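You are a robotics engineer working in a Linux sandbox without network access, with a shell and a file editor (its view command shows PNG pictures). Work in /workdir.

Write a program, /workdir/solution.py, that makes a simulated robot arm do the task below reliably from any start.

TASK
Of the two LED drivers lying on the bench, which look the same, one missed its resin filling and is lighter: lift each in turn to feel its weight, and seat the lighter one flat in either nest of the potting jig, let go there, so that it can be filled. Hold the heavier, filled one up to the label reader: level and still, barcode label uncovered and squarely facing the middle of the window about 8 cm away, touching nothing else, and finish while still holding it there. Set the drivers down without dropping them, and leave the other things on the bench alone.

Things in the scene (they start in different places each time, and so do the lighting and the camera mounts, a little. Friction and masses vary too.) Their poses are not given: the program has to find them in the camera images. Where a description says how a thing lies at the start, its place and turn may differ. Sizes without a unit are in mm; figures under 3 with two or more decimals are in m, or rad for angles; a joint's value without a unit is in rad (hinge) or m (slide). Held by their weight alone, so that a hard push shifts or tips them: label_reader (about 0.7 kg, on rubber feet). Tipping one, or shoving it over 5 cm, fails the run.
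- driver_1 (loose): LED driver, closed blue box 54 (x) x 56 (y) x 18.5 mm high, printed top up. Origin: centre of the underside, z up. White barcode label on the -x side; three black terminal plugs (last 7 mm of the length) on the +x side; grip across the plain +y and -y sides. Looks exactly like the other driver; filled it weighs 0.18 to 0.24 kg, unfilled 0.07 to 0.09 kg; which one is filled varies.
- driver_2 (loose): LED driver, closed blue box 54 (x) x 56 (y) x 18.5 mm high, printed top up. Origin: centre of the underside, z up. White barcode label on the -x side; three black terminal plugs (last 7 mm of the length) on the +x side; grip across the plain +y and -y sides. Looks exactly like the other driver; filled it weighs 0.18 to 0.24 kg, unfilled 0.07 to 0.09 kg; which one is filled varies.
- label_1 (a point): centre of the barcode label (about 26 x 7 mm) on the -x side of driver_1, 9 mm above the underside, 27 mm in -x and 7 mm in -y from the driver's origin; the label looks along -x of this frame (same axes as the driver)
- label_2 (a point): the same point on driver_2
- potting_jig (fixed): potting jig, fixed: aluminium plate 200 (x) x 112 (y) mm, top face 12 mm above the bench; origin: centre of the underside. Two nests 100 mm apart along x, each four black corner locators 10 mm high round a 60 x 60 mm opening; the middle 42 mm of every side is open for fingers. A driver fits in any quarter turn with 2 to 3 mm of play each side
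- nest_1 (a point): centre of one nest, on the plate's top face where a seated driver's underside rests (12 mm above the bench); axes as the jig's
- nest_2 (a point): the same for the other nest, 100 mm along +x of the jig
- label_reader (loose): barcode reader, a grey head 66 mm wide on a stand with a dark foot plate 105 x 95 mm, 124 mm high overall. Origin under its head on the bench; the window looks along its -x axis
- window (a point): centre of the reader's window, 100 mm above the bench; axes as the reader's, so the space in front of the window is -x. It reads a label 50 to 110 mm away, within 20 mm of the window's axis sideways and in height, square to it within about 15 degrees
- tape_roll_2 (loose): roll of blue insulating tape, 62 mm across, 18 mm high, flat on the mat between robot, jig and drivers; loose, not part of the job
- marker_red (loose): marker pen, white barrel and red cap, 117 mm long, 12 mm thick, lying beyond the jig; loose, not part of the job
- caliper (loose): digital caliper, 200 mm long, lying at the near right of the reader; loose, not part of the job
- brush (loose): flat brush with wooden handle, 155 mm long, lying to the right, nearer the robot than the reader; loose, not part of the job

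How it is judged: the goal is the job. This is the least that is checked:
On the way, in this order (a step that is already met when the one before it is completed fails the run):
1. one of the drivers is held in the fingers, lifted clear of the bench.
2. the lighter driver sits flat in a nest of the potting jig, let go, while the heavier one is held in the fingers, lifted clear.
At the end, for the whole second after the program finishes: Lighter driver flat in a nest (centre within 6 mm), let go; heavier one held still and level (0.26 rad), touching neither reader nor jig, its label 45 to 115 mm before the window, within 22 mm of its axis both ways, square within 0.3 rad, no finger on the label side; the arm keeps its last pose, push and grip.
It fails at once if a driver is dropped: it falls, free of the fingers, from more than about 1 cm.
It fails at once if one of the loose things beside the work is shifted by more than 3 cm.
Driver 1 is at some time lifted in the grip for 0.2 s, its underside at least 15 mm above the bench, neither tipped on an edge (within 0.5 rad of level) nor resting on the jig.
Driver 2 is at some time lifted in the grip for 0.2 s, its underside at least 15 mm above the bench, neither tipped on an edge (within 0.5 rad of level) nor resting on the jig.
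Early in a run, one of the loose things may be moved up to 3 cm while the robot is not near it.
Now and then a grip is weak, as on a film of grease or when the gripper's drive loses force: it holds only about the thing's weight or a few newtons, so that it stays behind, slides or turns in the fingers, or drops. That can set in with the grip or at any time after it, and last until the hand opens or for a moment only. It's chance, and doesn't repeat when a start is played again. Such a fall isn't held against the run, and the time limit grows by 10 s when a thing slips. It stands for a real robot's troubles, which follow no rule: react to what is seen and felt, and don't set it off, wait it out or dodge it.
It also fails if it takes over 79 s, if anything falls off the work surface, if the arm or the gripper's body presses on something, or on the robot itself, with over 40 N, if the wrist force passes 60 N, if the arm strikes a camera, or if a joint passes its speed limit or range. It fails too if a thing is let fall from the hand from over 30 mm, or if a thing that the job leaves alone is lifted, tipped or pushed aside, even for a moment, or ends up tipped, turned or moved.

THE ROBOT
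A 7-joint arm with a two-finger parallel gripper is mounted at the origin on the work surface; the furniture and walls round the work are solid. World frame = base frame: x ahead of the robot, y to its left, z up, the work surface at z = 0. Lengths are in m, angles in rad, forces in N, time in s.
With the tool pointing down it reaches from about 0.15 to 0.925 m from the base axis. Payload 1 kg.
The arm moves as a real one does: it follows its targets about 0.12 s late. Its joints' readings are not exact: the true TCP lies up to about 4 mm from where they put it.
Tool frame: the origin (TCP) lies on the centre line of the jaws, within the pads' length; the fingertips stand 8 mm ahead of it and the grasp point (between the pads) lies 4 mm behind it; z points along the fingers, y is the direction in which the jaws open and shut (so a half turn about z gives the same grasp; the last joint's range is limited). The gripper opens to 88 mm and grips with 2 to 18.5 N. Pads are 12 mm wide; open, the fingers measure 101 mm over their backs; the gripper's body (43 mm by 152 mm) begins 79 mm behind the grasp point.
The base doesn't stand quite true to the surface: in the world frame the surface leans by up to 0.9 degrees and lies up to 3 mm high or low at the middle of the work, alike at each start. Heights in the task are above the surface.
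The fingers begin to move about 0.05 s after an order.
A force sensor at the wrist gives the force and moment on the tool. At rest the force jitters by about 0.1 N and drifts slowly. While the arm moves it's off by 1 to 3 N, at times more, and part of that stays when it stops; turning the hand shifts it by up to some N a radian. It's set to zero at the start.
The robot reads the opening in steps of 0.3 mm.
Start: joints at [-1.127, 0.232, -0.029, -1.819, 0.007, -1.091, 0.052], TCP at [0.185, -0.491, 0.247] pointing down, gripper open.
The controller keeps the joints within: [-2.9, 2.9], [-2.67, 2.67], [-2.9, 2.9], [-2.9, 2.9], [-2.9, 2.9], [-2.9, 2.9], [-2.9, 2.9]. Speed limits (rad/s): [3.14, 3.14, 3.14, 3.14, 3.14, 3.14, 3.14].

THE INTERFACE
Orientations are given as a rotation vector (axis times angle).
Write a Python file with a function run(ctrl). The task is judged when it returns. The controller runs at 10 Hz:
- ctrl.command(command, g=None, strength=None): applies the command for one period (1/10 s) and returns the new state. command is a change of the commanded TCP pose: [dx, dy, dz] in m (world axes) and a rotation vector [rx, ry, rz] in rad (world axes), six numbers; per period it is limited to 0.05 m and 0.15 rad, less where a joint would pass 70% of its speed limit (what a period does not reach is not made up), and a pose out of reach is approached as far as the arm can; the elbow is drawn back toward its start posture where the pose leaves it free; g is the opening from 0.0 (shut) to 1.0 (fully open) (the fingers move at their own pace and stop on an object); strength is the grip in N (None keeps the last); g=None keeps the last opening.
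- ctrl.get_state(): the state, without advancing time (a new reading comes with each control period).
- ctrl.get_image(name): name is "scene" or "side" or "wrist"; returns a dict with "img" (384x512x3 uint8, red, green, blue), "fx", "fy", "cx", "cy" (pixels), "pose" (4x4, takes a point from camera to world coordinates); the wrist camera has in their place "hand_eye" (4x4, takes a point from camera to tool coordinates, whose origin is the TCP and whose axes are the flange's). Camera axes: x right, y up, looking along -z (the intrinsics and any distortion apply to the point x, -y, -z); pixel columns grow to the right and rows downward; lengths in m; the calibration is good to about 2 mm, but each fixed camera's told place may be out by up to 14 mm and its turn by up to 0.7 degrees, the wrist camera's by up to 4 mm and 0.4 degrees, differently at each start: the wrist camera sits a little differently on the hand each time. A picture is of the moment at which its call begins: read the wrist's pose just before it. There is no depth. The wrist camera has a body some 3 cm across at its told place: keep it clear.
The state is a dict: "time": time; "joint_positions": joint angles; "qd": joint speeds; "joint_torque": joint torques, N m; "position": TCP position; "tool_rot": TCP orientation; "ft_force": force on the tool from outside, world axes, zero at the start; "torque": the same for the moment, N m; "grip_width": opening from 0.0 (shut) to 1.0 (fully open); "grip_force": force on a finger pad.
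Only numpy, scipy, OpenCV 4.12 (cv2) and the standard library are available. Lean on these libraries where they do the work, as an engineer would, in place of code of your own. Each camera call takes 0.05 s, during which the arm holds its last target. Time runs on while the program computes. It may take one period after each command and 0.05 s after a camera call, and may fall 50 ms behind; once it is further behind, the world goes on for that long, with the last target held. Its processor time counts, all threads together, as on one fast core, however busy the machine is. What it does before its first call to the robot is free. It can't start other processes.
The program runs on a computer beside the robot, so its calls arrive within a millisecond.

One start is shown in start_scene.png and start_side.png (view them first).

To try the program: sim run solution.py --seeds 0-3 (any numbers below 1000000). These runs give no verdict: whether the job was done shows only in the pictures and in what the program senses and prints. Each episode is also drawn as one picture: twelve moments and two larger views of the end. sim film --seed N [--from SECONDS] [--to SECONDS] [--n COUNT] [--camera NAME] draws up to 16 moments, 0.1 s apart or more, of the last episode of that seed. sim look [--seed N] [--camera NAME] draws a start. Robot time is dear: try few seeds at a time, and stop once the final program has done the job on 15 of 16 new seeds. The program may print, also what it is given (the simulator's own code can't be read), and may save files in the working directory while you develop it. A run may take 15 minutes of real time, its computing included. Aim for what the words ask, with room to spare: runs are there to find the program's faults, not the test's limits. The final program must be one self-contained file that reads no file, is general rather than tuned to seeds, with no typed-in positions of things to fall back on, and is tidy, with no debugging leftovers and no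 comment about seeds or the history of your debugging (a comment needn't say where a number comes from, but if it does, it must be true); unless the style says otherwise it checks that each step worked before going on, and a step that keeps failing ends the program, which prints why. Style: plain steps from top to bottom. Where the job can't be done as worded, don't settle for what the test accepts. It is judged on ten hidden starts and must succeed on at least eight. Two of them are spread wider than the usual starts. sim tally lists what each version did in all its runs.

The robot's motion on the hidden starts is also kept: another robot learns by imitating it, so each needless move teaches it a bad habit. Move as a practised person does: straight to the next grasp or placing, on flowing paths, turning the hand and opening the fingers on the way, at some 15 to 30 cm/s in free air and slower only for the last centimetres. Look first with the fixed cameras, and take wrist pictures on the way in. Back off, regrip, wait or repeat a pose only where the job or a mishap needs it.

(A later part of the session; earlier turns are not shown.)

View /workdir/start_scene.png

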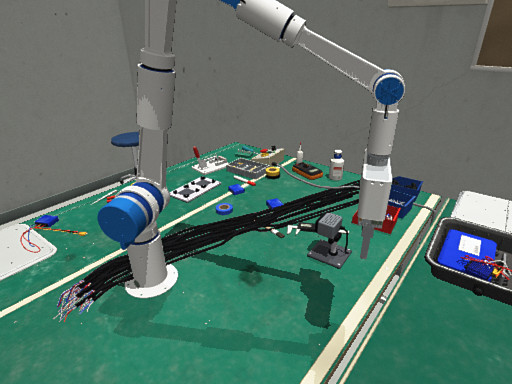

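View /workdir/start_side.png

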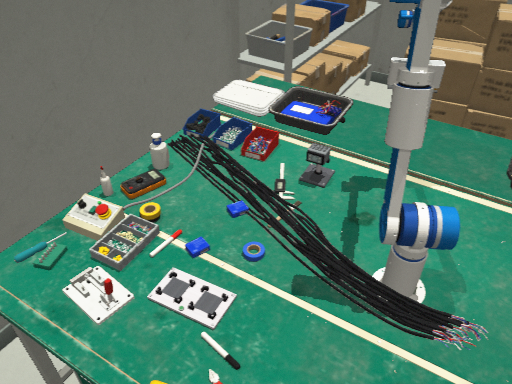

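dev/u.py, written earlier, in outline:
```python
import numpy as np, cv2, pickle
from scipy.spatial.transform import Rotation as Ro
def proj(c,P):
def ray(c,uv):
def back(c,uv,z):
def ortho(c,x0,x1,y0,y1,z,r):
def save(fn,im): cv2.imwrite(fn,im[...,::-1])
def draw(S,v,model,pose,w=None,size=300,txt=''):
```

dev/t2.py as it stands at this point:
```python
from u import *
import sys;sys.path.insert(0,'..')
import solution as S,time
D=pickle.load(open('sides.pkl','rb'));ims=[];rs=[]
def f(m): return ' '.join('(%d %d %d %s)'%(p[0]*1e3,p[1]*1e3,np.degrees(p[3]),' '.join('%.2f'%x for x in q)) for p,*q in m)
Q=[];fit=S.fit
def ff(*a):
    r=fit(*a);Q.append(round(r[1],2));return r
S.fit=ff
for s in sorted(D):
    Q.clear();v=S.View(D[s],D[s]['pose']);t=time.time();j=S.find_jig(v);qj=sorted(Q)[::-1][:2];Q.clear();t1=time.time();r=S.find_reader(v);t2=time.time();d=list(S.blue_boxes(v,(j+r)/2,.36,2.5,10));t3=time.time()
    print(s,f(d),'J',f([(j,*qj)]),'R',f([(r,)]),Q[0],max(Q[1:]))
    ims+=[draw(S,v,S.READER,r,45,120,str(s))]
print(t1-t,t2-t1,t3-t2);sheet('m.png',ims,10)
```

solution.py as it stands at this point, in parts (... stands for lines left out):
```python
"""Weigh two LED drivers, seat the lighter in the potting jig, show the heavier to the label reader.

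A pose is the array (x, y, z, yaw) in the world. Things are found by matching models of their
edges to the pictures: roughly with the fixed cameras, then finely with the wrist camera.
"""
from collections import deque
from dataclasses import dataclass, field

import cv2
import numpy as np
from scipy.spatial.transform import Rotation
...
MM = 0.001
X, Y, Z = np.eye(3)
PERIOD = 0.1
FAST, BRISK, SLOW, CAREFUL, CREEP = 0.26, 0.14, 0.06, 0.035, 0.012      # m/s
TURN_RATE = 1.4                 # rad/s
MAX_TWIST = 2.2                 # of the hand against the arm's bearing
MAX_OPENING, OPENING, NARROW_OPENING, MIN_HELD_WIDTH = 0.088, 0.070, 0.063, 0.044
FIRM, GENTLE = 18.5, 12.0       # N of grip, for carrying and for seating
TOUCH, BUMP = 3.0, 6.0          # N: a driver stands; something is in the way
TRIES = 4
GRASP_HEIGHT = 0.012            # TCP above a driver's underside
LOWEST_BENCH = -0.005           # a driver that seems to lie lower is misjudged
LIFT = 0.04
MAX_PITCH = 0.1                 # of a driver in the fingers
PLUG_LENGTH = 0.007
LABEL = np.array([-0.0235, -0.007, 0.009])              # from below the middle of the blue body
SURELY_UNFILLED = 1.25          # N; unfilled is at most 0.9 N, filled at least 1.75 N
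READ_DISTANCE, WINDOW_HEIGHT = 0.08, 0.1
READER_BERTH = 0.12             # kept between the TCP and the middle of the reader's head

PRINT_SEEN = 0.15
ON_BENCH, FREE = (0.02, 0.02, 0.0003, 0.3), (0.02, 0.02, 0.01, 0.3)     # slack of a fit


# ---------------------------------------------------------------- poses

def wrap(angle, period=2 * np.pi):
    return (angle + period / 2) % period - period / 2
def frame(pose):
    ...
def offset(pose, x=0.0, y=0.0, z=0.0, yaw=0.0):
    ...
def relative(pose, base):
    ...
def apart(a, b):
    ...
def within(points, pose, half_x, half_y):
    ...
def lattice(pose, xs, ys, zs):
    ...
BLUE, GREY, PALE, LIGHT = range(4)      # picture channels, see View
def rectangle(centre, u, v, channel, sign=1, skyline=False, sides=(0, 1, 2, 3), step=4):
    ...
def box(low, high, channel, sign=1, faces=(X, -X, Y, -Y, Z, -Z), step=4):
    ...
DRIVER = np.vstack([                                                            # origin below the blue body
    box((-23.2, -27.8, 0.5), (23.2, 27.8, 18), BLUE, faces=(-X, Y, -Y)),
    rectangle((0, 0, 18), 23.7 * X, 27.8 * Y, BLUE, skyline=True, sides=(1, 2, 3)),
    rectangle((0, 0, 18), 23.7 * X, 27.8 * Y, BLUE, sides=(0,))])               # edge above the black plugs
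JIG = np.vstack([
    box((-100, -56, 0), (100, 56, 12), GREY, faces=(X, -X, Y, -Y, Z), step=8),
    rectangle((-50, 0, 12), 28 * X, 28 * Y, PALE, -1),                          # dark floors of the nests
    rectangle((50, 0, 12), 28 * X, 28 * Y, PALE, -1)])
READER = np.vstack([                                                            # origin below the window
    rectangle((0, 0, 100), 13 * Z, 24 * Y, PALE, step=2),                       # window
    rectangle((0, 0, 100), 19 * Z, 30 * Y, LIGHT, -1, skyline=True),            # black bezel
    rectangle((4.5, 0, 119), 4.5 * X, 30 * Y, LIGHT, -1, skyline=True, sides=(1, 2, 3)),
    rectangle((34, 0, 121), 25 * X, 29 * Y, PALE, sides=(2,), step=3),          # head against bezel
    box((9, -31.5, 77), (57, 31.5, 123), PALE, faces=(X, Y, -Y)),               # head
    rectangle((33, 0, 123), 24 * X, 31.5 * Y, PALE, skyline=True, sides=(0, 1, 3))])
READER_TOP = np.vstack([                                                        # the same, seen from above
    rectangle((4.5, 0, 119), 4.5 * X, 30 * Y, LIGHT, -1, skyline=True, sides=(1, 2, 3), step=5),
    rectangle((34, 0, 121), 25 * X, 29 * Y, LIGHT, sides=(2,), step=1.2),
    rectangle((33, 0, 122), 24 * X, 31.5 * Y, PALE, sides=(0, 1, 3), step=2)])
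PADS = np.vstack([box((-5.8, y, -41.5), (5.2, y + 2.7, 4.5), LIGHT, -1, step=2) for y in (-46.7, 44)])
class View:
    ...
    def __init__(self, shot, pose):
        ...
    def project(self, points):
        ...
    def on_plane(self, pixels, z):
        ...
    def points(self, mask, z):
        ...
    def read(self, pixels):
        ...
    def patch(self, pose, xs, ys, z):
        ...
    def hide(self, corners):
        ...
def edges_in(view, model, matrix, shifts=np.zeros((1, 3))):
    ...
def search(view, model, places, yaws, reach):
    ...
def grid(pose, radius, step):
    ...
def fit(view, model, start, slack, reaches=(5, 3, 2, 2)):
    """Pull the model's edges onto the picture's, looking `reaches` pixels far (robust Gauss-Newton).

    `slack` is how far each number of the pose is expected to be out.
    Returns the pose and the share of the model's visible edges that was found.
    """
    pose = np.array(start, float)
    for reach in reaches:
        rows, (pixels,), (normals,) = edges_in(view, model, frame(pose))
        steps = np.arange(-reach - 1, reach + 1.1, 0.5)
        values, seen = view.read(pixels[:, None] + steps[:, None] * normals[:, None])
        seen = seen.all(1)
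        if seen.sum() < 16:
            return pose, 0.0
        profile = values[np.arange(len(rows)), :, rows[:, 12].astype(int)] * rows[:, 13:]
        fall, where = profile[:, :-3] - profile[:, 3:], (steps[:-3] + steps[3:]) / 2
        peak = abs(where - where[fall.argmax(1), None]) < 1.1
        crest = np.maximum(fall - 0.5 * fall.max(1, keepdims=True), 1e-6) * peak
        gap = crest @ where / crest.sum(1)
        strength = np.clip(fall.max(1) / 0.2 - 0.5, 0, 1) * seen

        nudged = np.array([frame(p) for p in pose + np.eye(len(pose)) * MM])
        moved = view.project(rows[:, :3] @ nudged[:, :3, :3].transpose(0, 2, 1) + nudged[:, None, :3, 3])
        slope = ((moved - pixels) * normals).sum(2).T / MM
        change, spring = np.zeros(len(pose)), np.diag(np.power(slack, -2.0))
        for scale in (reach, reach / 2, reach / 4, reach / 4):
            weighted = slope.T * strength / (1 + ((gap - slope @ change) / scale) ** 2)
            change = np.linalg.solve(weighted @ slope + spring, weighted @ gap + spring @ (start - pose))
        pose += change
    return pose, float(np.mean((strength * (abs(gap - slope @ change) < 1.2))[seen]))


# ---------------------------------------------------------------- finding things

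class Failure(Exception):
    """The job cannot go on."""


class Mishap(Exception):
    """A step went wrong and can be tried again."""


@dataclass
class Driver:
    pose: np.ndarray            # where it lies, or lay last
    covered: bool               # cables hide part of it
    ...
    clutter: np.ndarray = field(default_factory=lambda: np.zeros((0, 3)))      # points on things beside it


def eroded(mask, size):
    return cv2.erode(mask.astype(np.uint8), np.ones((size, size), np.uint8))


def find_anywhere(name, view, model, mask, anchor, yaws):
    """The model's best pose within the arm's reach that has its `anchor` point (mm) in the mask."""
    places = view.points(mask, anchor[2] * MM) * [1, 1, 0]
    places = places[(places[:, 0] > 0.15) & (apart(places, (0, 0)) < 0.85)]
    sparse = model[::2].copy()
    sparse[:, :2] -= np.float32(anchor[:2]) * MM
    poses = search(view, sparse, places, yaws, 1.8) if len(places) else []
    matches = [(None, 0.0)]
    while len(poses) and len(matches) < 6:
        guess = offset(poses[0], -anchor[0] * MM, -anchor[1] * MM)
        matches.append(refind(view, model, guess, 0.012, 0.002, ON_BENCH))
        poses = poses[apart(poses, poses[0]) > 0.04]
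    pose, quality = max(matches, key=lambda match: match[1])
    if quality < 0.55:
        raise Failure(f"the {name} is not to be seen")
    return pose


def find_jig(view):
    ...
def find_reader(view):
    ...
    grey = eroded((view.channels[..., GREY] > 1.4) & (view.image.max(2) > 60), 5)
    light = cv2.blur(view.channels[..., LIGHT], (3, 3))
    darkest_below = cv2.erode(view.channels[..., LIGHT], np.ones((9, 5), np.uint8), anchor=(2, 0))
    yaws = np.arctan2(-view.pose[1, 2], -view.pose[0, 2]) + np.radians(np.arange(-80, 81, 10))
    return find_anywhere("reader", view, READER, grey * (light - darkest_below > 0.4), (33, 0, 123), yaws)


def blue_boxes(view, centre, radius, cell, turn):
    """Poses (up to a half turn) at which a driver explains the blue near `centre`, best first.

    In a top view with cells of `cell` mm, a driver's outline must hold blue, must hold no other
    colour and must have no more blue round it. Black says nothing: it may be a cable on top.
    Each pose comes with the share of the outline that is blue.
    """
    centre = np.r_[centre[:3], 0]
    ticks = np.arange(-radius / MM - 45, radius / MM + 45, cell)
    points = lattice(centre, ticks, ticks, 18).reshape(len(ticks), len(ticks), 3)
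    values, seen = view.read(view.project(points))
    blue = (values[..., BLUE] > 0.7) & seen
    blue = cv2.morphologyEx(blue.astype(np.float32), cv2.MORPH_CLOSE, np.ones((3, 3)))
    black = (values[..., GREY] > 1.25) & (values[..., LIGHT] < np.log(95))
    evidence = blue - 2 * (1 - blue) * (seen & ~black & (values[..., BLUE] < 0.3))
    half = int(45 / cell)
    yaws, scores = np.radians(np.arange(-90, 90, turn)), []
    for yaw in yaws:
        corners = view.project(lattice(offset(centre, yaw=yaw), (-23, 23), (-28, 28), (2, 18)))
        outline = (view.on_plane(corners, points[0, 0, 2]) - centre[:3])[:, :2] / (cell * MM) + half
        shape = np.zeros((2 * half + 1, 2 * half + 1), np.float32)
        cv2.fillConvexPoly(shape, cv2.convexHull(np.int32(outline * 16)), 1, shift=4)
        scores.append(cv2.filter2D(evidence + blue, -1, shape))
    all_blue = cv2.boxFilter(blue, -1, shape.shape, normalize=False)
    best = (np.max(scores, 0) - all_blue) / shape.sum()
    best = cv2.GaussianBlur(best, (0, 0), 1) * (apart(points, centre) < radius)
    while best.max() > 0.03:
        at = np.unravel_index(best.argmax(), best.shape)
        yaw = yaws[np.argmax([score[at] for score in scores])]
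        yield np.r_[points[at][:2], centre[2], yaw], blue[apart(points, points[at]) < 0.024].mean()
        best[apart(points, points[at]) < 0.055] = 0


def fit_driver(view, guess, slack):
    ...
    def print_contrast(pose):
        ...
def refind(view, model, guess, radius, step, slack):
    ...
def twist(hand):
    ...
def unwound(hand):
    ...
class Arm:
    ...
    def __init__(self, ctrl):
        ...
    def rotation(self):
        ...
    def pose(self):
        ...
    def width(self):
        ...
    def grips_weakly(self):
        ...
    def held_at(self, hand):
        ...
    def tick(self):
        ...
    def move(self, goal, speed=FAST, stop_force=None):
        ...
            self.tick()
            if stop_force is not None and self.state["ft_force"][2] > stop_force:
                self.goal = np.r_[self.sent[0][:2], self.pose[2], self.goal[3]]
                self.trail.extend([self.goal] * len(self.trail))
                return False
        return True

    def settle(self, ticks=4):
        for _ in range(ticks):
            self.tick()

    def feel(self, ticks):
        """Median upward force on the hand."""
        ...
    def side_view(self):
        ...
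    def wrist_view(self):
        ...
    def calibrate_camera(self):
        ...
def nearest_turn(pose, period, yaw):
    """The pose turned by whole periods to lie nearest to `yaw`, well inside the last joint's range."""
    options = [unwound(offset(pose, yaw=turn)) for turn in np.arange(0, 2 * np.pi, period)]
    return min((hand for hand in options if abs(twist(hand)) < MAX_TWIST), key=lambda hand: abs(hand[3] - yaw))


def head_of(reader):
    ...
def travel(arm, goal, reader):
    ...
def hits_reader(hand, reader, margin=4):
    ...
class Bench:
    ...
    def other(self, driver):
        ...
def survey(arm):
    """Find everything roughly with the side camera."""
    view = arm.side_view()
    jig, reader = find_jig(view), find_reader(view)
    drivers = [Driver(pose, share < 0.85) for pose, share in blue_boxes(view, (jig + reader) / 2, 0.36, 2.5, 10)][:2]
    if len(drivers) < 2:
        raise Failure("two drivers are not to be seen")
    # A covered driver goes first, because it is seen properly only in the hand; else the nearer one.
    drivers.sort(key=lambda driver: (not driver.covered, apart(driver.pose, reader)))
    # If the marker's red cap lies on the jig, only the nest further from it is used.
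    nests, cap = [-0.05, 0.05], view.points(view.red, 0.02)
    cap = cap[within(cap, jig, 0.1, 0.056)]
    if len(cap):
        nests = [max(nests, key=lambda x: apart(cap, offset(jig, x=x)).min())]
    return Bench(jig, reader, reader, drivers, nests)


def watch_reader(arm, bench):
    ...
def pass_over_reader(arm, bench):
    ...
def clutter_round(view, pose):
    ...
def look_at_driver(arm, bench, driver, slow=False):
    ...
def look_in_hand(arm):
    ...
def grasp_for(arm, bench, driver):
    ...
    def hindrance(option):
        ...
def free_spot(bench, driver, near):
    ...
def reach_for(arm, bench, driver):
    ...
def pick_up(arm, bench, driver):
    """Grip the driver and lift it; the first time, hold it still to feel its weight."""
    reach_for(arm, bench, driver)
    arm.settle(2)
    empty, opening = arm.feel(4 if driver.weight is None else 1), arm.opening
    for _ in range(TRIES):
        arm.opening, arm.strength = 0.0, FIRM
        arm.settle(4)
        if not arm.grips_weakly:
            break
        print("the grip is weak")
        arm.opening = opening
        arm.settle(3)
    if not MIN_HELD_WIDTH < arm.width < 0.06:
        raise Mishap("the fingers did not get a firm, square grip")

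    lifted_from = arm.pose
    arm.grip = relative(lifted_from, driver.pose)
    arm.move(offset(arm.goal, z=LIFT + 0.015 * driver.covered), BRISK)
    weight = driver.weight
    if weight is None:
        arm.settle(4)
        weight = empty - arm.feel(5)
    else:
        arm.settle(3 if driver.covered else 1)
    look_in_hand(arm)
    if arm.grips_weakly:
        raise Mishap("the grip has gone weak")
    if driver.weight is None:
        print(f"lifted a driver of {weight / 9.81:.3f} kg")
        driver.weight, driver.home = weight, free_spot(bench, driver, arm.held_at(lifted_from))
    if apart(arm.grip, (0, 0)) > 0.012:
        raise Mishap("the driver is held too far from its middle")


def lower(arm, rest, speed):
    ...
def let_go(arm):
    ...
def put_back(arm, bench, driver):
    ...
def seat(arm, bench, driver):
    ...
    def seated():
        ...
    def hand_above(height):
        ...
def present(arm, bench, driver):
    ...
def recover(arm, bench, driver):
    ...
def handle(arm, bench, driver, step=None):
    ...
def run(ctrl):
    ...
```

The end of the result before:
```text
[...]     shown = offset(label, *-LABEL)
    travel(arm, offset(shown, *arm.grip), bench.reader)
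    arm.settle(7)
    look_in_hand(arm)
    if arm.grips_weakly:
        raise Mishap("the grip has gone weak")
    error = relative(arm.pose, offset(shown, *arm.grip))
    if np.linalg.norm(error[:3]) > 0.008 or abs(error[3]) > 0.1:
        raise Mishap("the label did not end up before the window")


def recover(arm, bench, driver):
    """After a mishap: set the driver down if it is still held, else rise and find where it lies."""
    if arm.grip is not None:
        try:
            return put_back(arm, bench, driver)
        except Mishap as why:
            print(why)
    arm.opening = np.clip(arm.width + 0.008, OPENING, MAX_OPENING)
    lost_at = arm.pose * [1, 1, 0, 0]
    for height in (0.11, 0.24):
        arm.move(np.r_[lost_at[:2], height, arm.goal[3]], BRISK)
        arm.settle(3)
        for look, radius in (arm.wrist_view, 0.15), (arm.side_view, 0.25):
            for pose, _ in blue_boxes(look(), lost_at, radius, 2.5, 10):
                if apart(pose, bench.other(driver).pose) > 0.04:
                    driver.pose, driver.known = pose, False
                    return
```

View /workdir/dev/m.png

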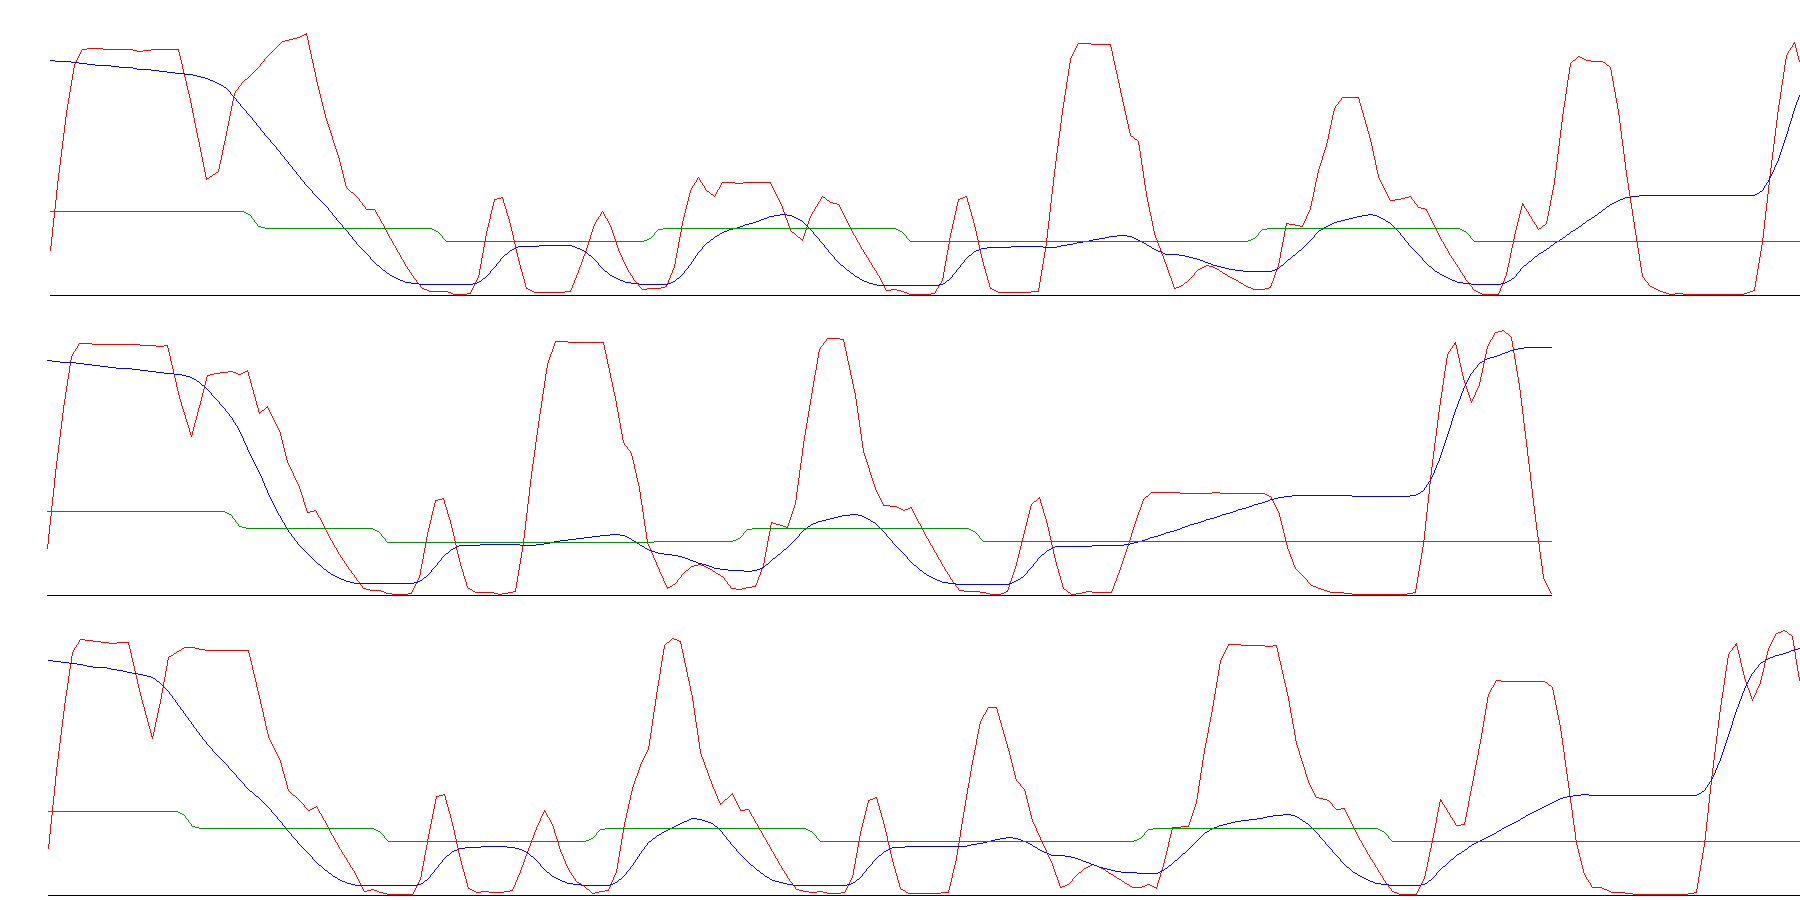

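```bash
cd /workdir/dev; cat > t6.py <<'E'
from u import *
import sys;sys.path.insert(0,'..')
import solution as S
from multiprocessing import Pool
D=pickle.load(open('sides.pkl','rb'))
def go(im,s,R):
    v=S.View(dict(D[s],img=im),D[s]['pose']);j=S.find_jig(v);r=S.find_reader(v);return j,r,[p for p,_ in S.blue_boxes(v,(j+r)/2,R,2.5,10)]
def one(s):
    o=[];j,r,d=go(D[s]['img'],s,.36)
    for g in (1,.65,1.35,(1.1,1,.85),(.88,1,1.12)):
        try: J,R,E=go(np.clip(D[s]['img']*np.array(g,float),0,255).astype(np.uint8),s,.45)
        except S.Failure as e: o.append((s,g,str(e)));continue
        if S.apart(J,j)>.006 or S.apart(R,r)>.008 or len(E)<2 or max(S.apart(np.array(E[:2]),p).min() for p in d[:2])>.02: o.append((s,g,'BAD',J-j,R-r,E))
        elif len(E)>2: o.append((s,g,'extra',E[2].round(2)))
    return o
with Pool(4) as p:
    for o in p.map(one,sorted(D)):
        for x in o: print(x)
im=D[34]['img'].copy()
for x in (.25,.3,.35):
    for y in (-.15,-.25,-.35): cv2.circle(im,tuple(proj(D[34],[x,y,.1]).astype(int).tolist()),1,(255,0,255),-1)
save('m.png',cv2.resize(im,None,fx=2,fy=2))
E
python3 t6.py | head -60
```

View /workdir/dev/m.png

```text
(0, 1, 'BAD', array([0., 0., 0., 0.]), array([0., 0., 0., 0.]), [array([ 0.5309,  0.0198, -0.    , -0.6981]), array([ 0.0434, -0.2177, -0.    ,  0.1745]), array([ 0.5159,  0.2073, -0.    , -0.3491]), array([ 0.0334, -0.1627, -0.    ,  0.1745])])
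(0, 0.65, 'BAD', array([-0.    ,  0.    ,  0.    ,  0.0008]), array([-0.0001,  0.0001, -0.    ,  0.0001]), [array([ 0.5309,  0.0199, -0.    , -0.6981]), array([ 0.0434, -0.2176, -0.    ,  0.3491]), array([ 0.5159,  0.2074, -0.    , -0.3491]), array([ 0.0334, -0.1626, -0.    ,  0.1745])])
(0, 1.35, 'BAD', array([-0.0006,  0.    ,  0.    , -0.0026]), array([-0.    , -0.    ,  0.    , -0.0006]), [array([ 0.0431, -0.2177, -0.    ,  0.1745]), array([ 0.5306,  0.0223, -0.    , -0.6981]), array([ 0.5156,  0.2073, -0.    , -0.3491]), array([ 0.0331, -0.1627, -0.    ,  0.1745])])
(0, (0.88, 1, 1.12), 'extra', array([ 0.04, -0.21, -0.  ,  0.17]))
(4, 0.65, 'BAD', array([ 0.    , -0.    , -0.    , -0.0003]), array([ 0.2881,  0.0784,  0.    , -0.8074]), [array([ 0.4502,  0.074 , -0.    ,  0.5236]), array([ 0.5727,  0.0565, -0.    ,  0.3491])])
(5, 0.65, 'BAD', array([-0.    , -0.    , -0.    ,  0.0004]), array([ 0.2817,  0.0966,  0.    , -0.9943]), [array([ 0.6627, -0.0494, -0.    , -0.3491]), array([ 0.5752,  0.1356, -0.    ,  0.5236])])
(10, 1.35, 'the jig is not to be seen')
(16, 0.65, 'BAD', array([-0.    , -0.    , -0.    , -0.0002]), array([ 0.3316,  0.1437,  0.    , -1.1397]), [array([ 0.6327,  0.136 , -0.    ,  0.3491]), array([ 0.5177,  0.161 , -0.    , -0.8727])])
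(19, 1, 'extra', array([ 0.04, -0.23, -0.  ,  0.17]))
(19, 0.65, 'BAD', array([ 0.   , -0.   , -0.   ,  0.001]), array([ 0.4424,  0.293 ,  0.    , -0.8987]), [array([ 0.6333, -0.0407, -0.    ,  0.8727]), array([ 0.5558,  0.1368, -0.    ,  1.0472])])
(19, 1.35, 'extra', array([ 0.04, -0.23, -0.  ,  0.17]))
(19, (0.88, 1, 1.12), 'extra', array([ 0.04, -0.22, -0.  ,  0.17]))
(20, 1, 'extra', array([ 0.03, -0.17, -0.  ,  0.17]))
(20, 0.65, 'extra', array([ 0.03, -0.17, -0.  ,  0.17]))
(20, 1.35, 'extra', array([ 0.03, -0.17, -0.  ,  0.17]))
(20, (0.88, 1, 1.12), 'extra', array([ 0.03, -0.17, -0.  ,  0.17]))
(21, 1.35, 'BAD', array([ 0.3132, -0.4213,  0.    , -1.0125]), array([-0.    , -0.    ,  0.    ,  0.0008]), [array([ 0.7938, -0.419 , -0.    , -1.5708]), array([ 0.6088,  0.0085, -0.    ,  0.8727]), array([ 0.9438, -0.4065, -0.    , -1.5708]), array([ 0.4688, -0.029 , -0.    ,  0.8727]), array([ 0.8663, -0.3465, -0.    ,  0.    ]), array([ 0.8888, -0.399 , -0.    ,  0.5236]), array([ 0.6738, -0.614 , -0.    ,  0.8727]), array([ 0.7388, -0.404 , -0.    ,  0.6981]), array([ 0.9463, -0.344 , -0.    ,  0.3491])])
(22, 1, 'extra', array([ 0.04, -0.23, -0.  ,  0.35]))
(22, 0.65, 'BAD', array([ 0.    , -0.    , -0.    ,  0.0007]), array([0.1174, 0.5435, 0.    , 1.4016]), [array([ 0.6446,  0.0377, -0.    ,  0.8727]), array([ 0.4971,  0.1377, -0.    ,  0.3491])])
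(22, 1.35, 'extra', array([ 0.04, -0.21, -0.  ,  0.35]))
(22, (0.88, 1, 1.12), 'extra', array([ 0.05, -0.24, -0.  ,  0.17]))
(23, (1.1, 1, 0.85), 'BAD', array([ 0.    , -0.0003, -0.    ,  0.0033]), array([ 0.0574, -0.0936,  0.    ,  1.7716]), [array([ 0.6499,  0.0918, -0.    ,  0.6981]), array([ 0.5274,  0.1518, -0.    ,  0.6981])])
(29, 1.35, 'the jig is not to be seen')
(30, 1, 'extra', array([ 0.04, -0.18, -0.  ,  0.17]))
(30, 0.65, 'extra', array([ 0.04, -0.17, -0.  ,  0.17]))
(30, 1.35, 'extra', array([ 0.04, -0.18, -0.  ,  0.17]))
(30, (0.88, 1, 1.12), 'extra', array([ 0.04, -0.18, -0.  ,  0.17]))
(31, 1.35, 'BAD', array([ 0.0301, -0.3312,  0.    , -0.4444]), array([-0.0001, -0.    ,  0.    , -0.0003]), [array([ 0.0613, -0.2812, -0.    ,  0.3491]), array([ 0.7913, -0.4187, -0.    , -1.5708]), array([ 0.4888,  0.0063, -0.    ,  0.6981]), array([ 0.0463, -0.2262, -0.    ,  0.1745]), array([ 0.6438,  0.0313, -0.    , -1.3963]), array([ 0.8588, -0.3212, -0.    ,  0.    ]), array([ 0.0363, -0.1712, -0.    ,  0.1745]), array([ 0.7388, -0.4012, -0.    ,  0.5236])])
(32, 1.35, 'the jig is not to be seen')
(33, 1.35, 'the jig is not to be seen')
(33, (0.88, 1, 1.12), 'BAD', array([-0.0002, -0.    , -0.    ,  0.0002]), array([ 0.2487,  0.1433,  0.    , -0.9197]), [array([ 0.5536,  0.0666, -0.    , -0.6981]), array([ 0.4636, -0.0759, -0.    ,  0.3491])])
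(34, 1, 'BAD', array([0., 0., 0., 0.]), array([0., 0., 0., 0.]), [array([ 0.5958,  0.1499, -0.    ,  0.8727]), array([ 0.0408, -0.2551, -0.    ,  0.3491]), array([ 0.5758,  0.0074, -0.    , -0.6981]), array([ 0.0283, -0.2001, -0.    ,  0.1745])])
(34, 0.65, 'BAD', array([ 0.    ,  0.0001, -0.    ,  0.0028]), array([0.3875, 0.3803, 0.    , 0.2568]), [array([ 0.5971,  0.1526, -0.    ,  1.0472]), array([ 0.5771,  0.0101, -0.    , -0.5236])])
(34, 1.35, 'BAD', array([-0.0007,  0.0003,  0.    ,  0.0044]), array([-0.    , -0.0001, -0.    ,  0.0013]), [array([ 0.0404, -0.2575, -0.    ,  0.3491]), array([ 0.5954,  0.15  , -0.    ,  0.8727]), array([ 0.5754,  0.0075, -0.    , -0.6981]), array([ 0.0279, -0.2025, -0.    ,  0.1745])])
(34, (0.88, 1, 1.12), 'BAD', array([ 0.0002,  0.0001, -0.    ,  0.0043]), array([-0.0001,  0.0002,  0.    , -0.0193]), [array([ 0.5958,  0.15  , -0.    ,  0.8727]), array([ 0.0433, -0.2675, -0.    ,  0.3491]), array([ 0.5783,  0.0075, -0.    , -0.5236]), array([ 0.0283, -0.2125, -0.    ,  0.1745])])
(37, 1, 'extra', array([ 0.03, -0.2 , -0.  ,  0.17]))
(37, 0.65, 'extra', array([ 0.03, -0.2 , -0.  ,  0.17]))
(37, 1.35, 'extra', array([ 0.03, -0.2 , -0.  ,  0.17]))
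(37, (0.88, 1, 1.12), 'extra', array([ 0.03, -0.19, -0.  ,  0.17]))
(38, 1, 'extra', array([ 0.04, -0.19, -0.  ,  0.17]))
(38, 0.65, 'extra', array([ 0.04, -0.18, -0.  ,  0.35]))
(38, 1.35, 'BAD', array([-0.0005,  0.0001,  0.    ,  0.0002]), array([-0.    , -0.0001,  0.    ,  0.0003]), [array([ 0.5174,  0.0027, -0.    , -0.1745]), array([ 0.0399, -0.1948, -0.    ,  0.1745]), array([ 0.4799,  0.1627, -0.    , -0.3491])])
(38, (1.1, 1, 0.85), 'extra', array([ 0.04, -0.2 , -0.  ,  0.17]))
(38, (0.88, 1, 1.12), 'extra', array([ 0.04, -0.19, -0.  ,  0.17]))
(40, 1, 'extra', array([ 0.05, -0.25, -0.  ,  0.35]))
(40, 0.65, 'extra', array([ 0.05, -0.25, -0.  ,  0.35]))
(40, 1.35, 'BAD', array([-0.0005, -0.0001,  0.    ,  0.0016]), array([-0.    , -0.    ,  0.    , -0.0009]), [array([ 0.5543,  0.1083, -0.    ,  0.    ]), array([ 0.0393, -0.2067, -0.    ,  0.3491]), array([ 0.4593,  0.0808, -0.    ,  0.    ]), array([ 0.0593, -0.2592, -0.    ,  0.3491])])
(40, (1.1, 1, 0.85), 'extra', array([ 0.04, -0.2 , -0.  ,  0.35]))
(40, (0.88, 1, 1.12), 'extra', array([ 0.05, -0.25, -0.  ,  0.35]))
(41, (1.1, 1, 0.85), 'BAD', array([-0.0007, -0.0005,  0.    ,  0.    ]), array([ 0.0003, -0.0003,  0.    , -0.0303]), [array([ 0.4648,  0.0646, -0.    , -0.8727])])
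(43, (0.88, 1, 1.12), 'extra', array([ 0.72, -0.34, -0.  ,  0.52]))
(45, 1, 'extra', array([ 0.03, -0.17, -0.  ,  0.17]))
(45, 0.65, 'extra', array([ 0.03, -0.17, -0.  ,  0.17]))
(45, 1.35, 'extra', array([ 0.03, -0.17, -0.  ,  0.17]))
(45, (0.88, 1, 1.12), 'extra', array([ 0.03, -0.17, -0.  ,  0.17]))
(46, 1, 'extra', array([ 0.05, -0.22, -0.  ,  0.17]))
(46, 0.65, 'extra', array([ 0.05, -0.23, -0.  ,  0.35]))
(46, 1.35, 'extra', array([ 0.04, -0.22, -0.  ,  0.35]))
(46, (0.88, 1, 1.12), 'extra', array([ 0.04, -0.21, -0.  ,  0.35]))
(47, (0.88, 1, 1.12), 'extra', array([ 0.72, -0.34, -0.  ,  0.52]))
Exception ignored on flushing sys.stdout:
BrokenPipeError: [Errno 32] Broken pipe
```

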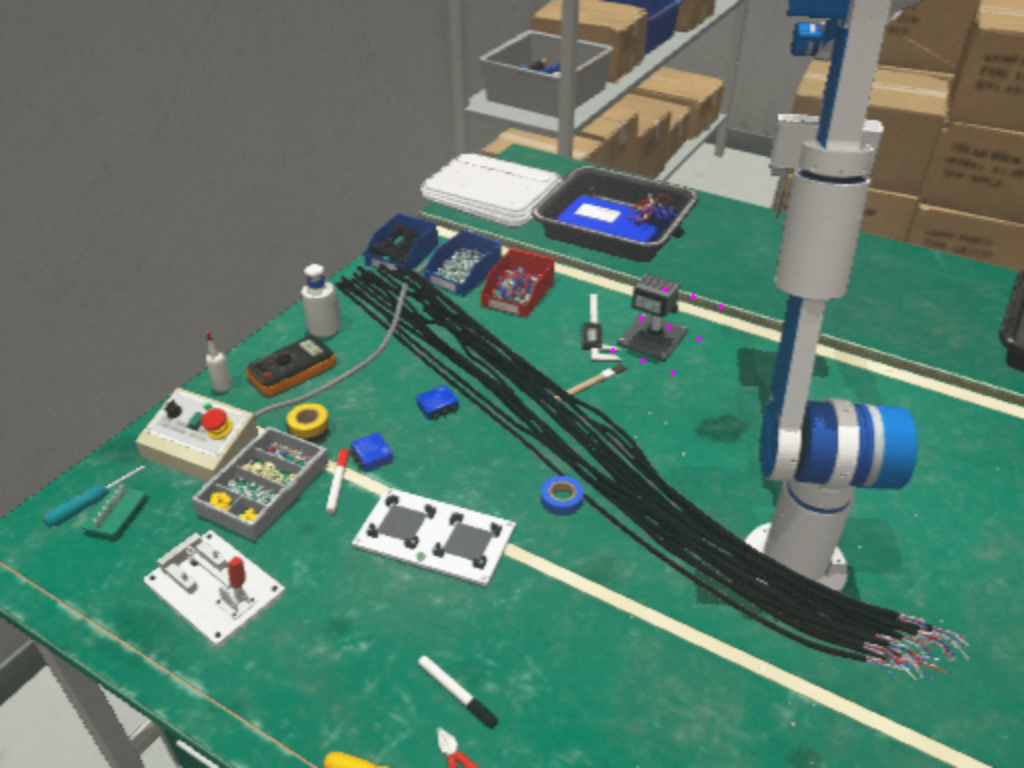

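```bash
cd /workdir; python3 - <<'E'
s=open('solution.py').read()
def rep(a,b):
    global s
    assert a in s,a
    s=s.replace(a,b)
rep("roughly with the fixed cameras","roughly with the fixed side camera")
a=s.index("def find_anywhere(");b=s.index("def blue_boxes(")
s=s[:a]+'''def in_reach(points):
    """Which points lie ahead of the robot, clear of its base and within its reach."""
    return (points[..., 0] > 0.18) & (apart(points, (0, 0)) < 0.85)


def find_anywhere(view, model, mask, anchor, yaws):
    """The model's best few matches (pose, quality) that have its `anchor` point (mm) in the mask."""
    places = view.points(mask, anchor[2] * MM) * [1, 1, 0]
    places = places[in_reach(places)]
    sparse = model[::2].copy()
    sparse[:, :2] -= np.float32(anchor[:2]) * MM
    poses = search(view, sparse, places, yaws, 1.8) if len(places) else []
    matches = []
    while len(poses) and len(matches) < 6:
        guess = offset(poses[0], -anchor[0] * MM, -anchor[1] * MM)
        matches.append(refind(view, model, guess, 0.012, 0.002, ON_BENCH))
        poses = poses[apart(poses, poses[0]) > 0.03]
    return matches


def best_match(name, matches):
    pose, quality = max(matches, key=lambda match: match[1], default=(None, 0.0))
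    if quality < 0.55:
        raise Failure(f"the {name} is not to be seen")
    return pose


def find_jig(view):
    """Look for dark grey nest floors on a brighter plate."""
    pale = view.channels[..., PALE]
    brightest_round = cv2.dilate(cv2.blur(pale, (5, 5)), np.ones((41, 41), np.uint8))
    floor = eroded((view.channels[..., GREY] > 1.3) & (view.image.max(2) > 40) & (pale < brightest_round - 0.3), 9)
    return best_match("jig", find_anywhere(view, JIG, floor, (50, 0, 12), np.radians(np.arange(-90, 90, 4))))


def find_reader(view):
    """Look for a grey head with a black bezel just below it, its window turned to the camera."""
    def has_bezel(pose):
        head, bezel, window = (view.patch(pose, xs, (-20, 20), z)[LIGHT]
                               for xs, z in [((14, 50), 123), ((1, 4), 119), ((0, 1), 100)])
        return min(head, window) > bezel + 0.2

    grey = eroded((view.channels[..., GREY] > 1.25) & (view.image.max(2) > 40), 5)
    light = cv2.blur(view.channels[..., LIGHT], (3, 3))
    darkest_below = cv2.erode(view.channels[..., LIGHT], np.ones((9, 5), np.uint8), anchor=(2, 0))
    yaws = np.arctan2(-view.pose[1, 2], -view.pose[0, 2]) + np.radians(np.arange(-80, 81, 10))
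    matches = find_anywhere(view, READER, grey * (light - darkest_below > 0.35), (33, 0, 123), yaws)
    return best_match("reader", [match for match in matches if has_bezel(match[0])])


'''+s[b:]
rep("* (apart(points, centre) < radius)","* (apart(points, centre) < radius) * in_reach(points)")
rep("(jig + reader) / 2, 0.36,","(jig + reader) / 2, 0.4,")
rep("""    return min((hand for hand in options if abs(twist(hand)) < MAX_TWIST), key=lambda hand: abs(hand[3] - yaw))
""","""    # A turn that the hand already has gets some leeway, so that the choice does not flip on the way in.
    options = [hand for hand in options if abs(twist(hand)) < MAX_TWIST + 0.4 * (abs(hand[3] - yaw) < 0.3)]
    return min(options, key=lambda hand: abs(hand[3] - yaw))
""")
rep("        if not arm.grips_weakly:\n            break","        if not arm.grips_weakly or arm.width < MIN_HELD_WIDTH:\n            break")
rep("PRINT_SEEN = 0.15\n","PRINT_SEEN = 0.15               # least contrast of the print on a driver's top\n")
rep("    covered: bool               # cables hide part of it","    covered: bool               # it was not seen clearly last time: cables may hide part of it")
rep("Each pose comes with the share of the outline that is blue.","Each pose comes with the share of the driver's top that shows blue.")
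rep("def settle(self, ticks=4)","def settle(self, ticks)")
open('solution.py','w').write(s)
E
cd dev; sed -i 's/s,\.45)/s,.42)/;s/J-j,R-r,E)/(J-j).round(2),(R-r).round(2),len(E))/' t6.py; python3 t6.py; python3 t2.py | sed 's/.*J (//;s/ R (//;s/ ) .*//' | paste - - - -
```

```text
(41, (1.1, 1, 0.85), 'BAD', array([-0., -0.,  0.,  0.]), array([ 0.  , -0.  ,  0.  , -0.03]), 1)
(43, (0.88, 1, 1.12), 'extra', array([ 0.72, -0.34, -0.  ,  0.52]))
(46, (0.88, 1, 1.12), 'extra', array([ 0.72, -0.34, -0.  ,  0.52]))
350 312 -10 0.87 0.49)481 -247 -80	389 259 11 0.78 0.54)549 -59 -90	396 301 -8 0.87 0.52)527 -99 -102	433 269 2 0.81 0.49)417 -85 -101
495 283 5 0.83 0.51)536 -48 -87	462 317 -7 0.81 0.52)545 -72 -86	372 304 7 0.87 0.49)507 -73 -104	445 325 -5 0.84 0.51)551 -122 -78
387 317 7 0.88 0.45)512 -167 -91	508 211 2 0.80 0.46)570 -137 -94	472 220 -7 0.78 0.50)473 -161 -79	457 179 -8 0.88 0.56)473 -121 -99
446 301 -3 0.84 0.52)419 -116 -81	456 323 -5 0.84 0.44)522 -142 -105	428 272 0 0.84 0.43)452 -110 -89	448 321 -10 0.85 0.56)469 -109 -92
372 292 -3 0.88 0.48)496 -119 -76	442 292 -2 0.88 0.51)433 -161 -84	434 317 -8 0.85 0.36)443 -108 -86	435 326 -9 0.88 0.52)383 -265 -89
350 302 1 0.85 0.46)462 -150 -75	437 240 -5 0.83 0.58)502 -157 -92	382 295 4 0.88 0.45)419 -228 -78	403 296 -8 0.87 0.43)573 -123 -96
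405 272 -5 0.85 0.51)500 -181 -97	483 274 -2 0.80 0.48)462 -94 -80	377 291 5 0.85 0.48)523 -87 -99	439 258 12 0.82 0.56)536 -149 -78
387 287 5 0.89 0.51)625 -89 -74	457 279 -4 0.80 0.52)466 -213 -91	401 282 2 0.88 0.49)444 -172 -99	394 250 0 0.83 0.61)493 -151 -100
371 279 -3 0.85 0.53)466 -40 -83	429 235 -4 0.83 0.55)578 -120 -90	427 231 11 0.87 0.51)358 -292 -90	424 187 -5 0.85 0.53)451 -89 -83
394 303 -5 0.86 0.44)467 -120 -93	397 291 -1 0.86 0.49)407 -177 -92	437 329 -2 0.80 0.51)408 -249 -91	498 277 4 0.80 0.47)591 -115 -79
406 248 1 0.85 0.57)377 -162 -95	428 276 3 0.85 0.50)416 -106 -81	491 298 5 0.80 0.45)504 -88 -79	465 187 8 0.85 0.56)461 -193 -96
455 289 11 0.85 0.49)459 -54 -93	386 281 12 0.88 0.57)421 -133 -102	454 227 3 0.85 0.49)442 -273 -81	450 318 -8 0.85 0.54)461 -284 -77
429 268 -4 0.84 0.49)435 -122 -74	480 211 3 0.85 0.48)472 -83 -73	449 283 9 0.88 0.48)465 -136 -92	398 273 0 0.83 0.54)402 -193 -103
401 294 11 0.91 0.50)596 -68 -92	380 309 10 0.86 0.49)442 -241 -83	388 305 2 0.88 0.54)479 -202 -100	455 324 -5 0.84 0.42)435 -236 -75
378 290 5 0.87 0.47)501 -136 -92	347 307 -2 0.89 0.51)435 -250 -81	430 324 -6 0.84 0.52)519 -103 -101	388 323 -2 0.90 0.43)396 -169 -74
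474 212 12 0.87 0.52)428 -207 -73	446 292 9 0.87 0.41)404 -130 -78	439 264 11 0.78 0.55)581 -55 -87	442 331 0 0.84 0.45)374 -196 -95
359 298 7 0.87 0.49)504 -264 -82	506 250 -4 0.79 0.49)521 -107 -104	434 296 -10 0.85 0.55)410 -161 -102	381 285 -3 0.85 0.57)462 -126 -91
438 329 0 0.88 0.45)604 -96 -99	461 308 6 0.80 0.50)443 -85 -90	0.1415257453918457 0.4801023006439209 0.2256782054901123
```

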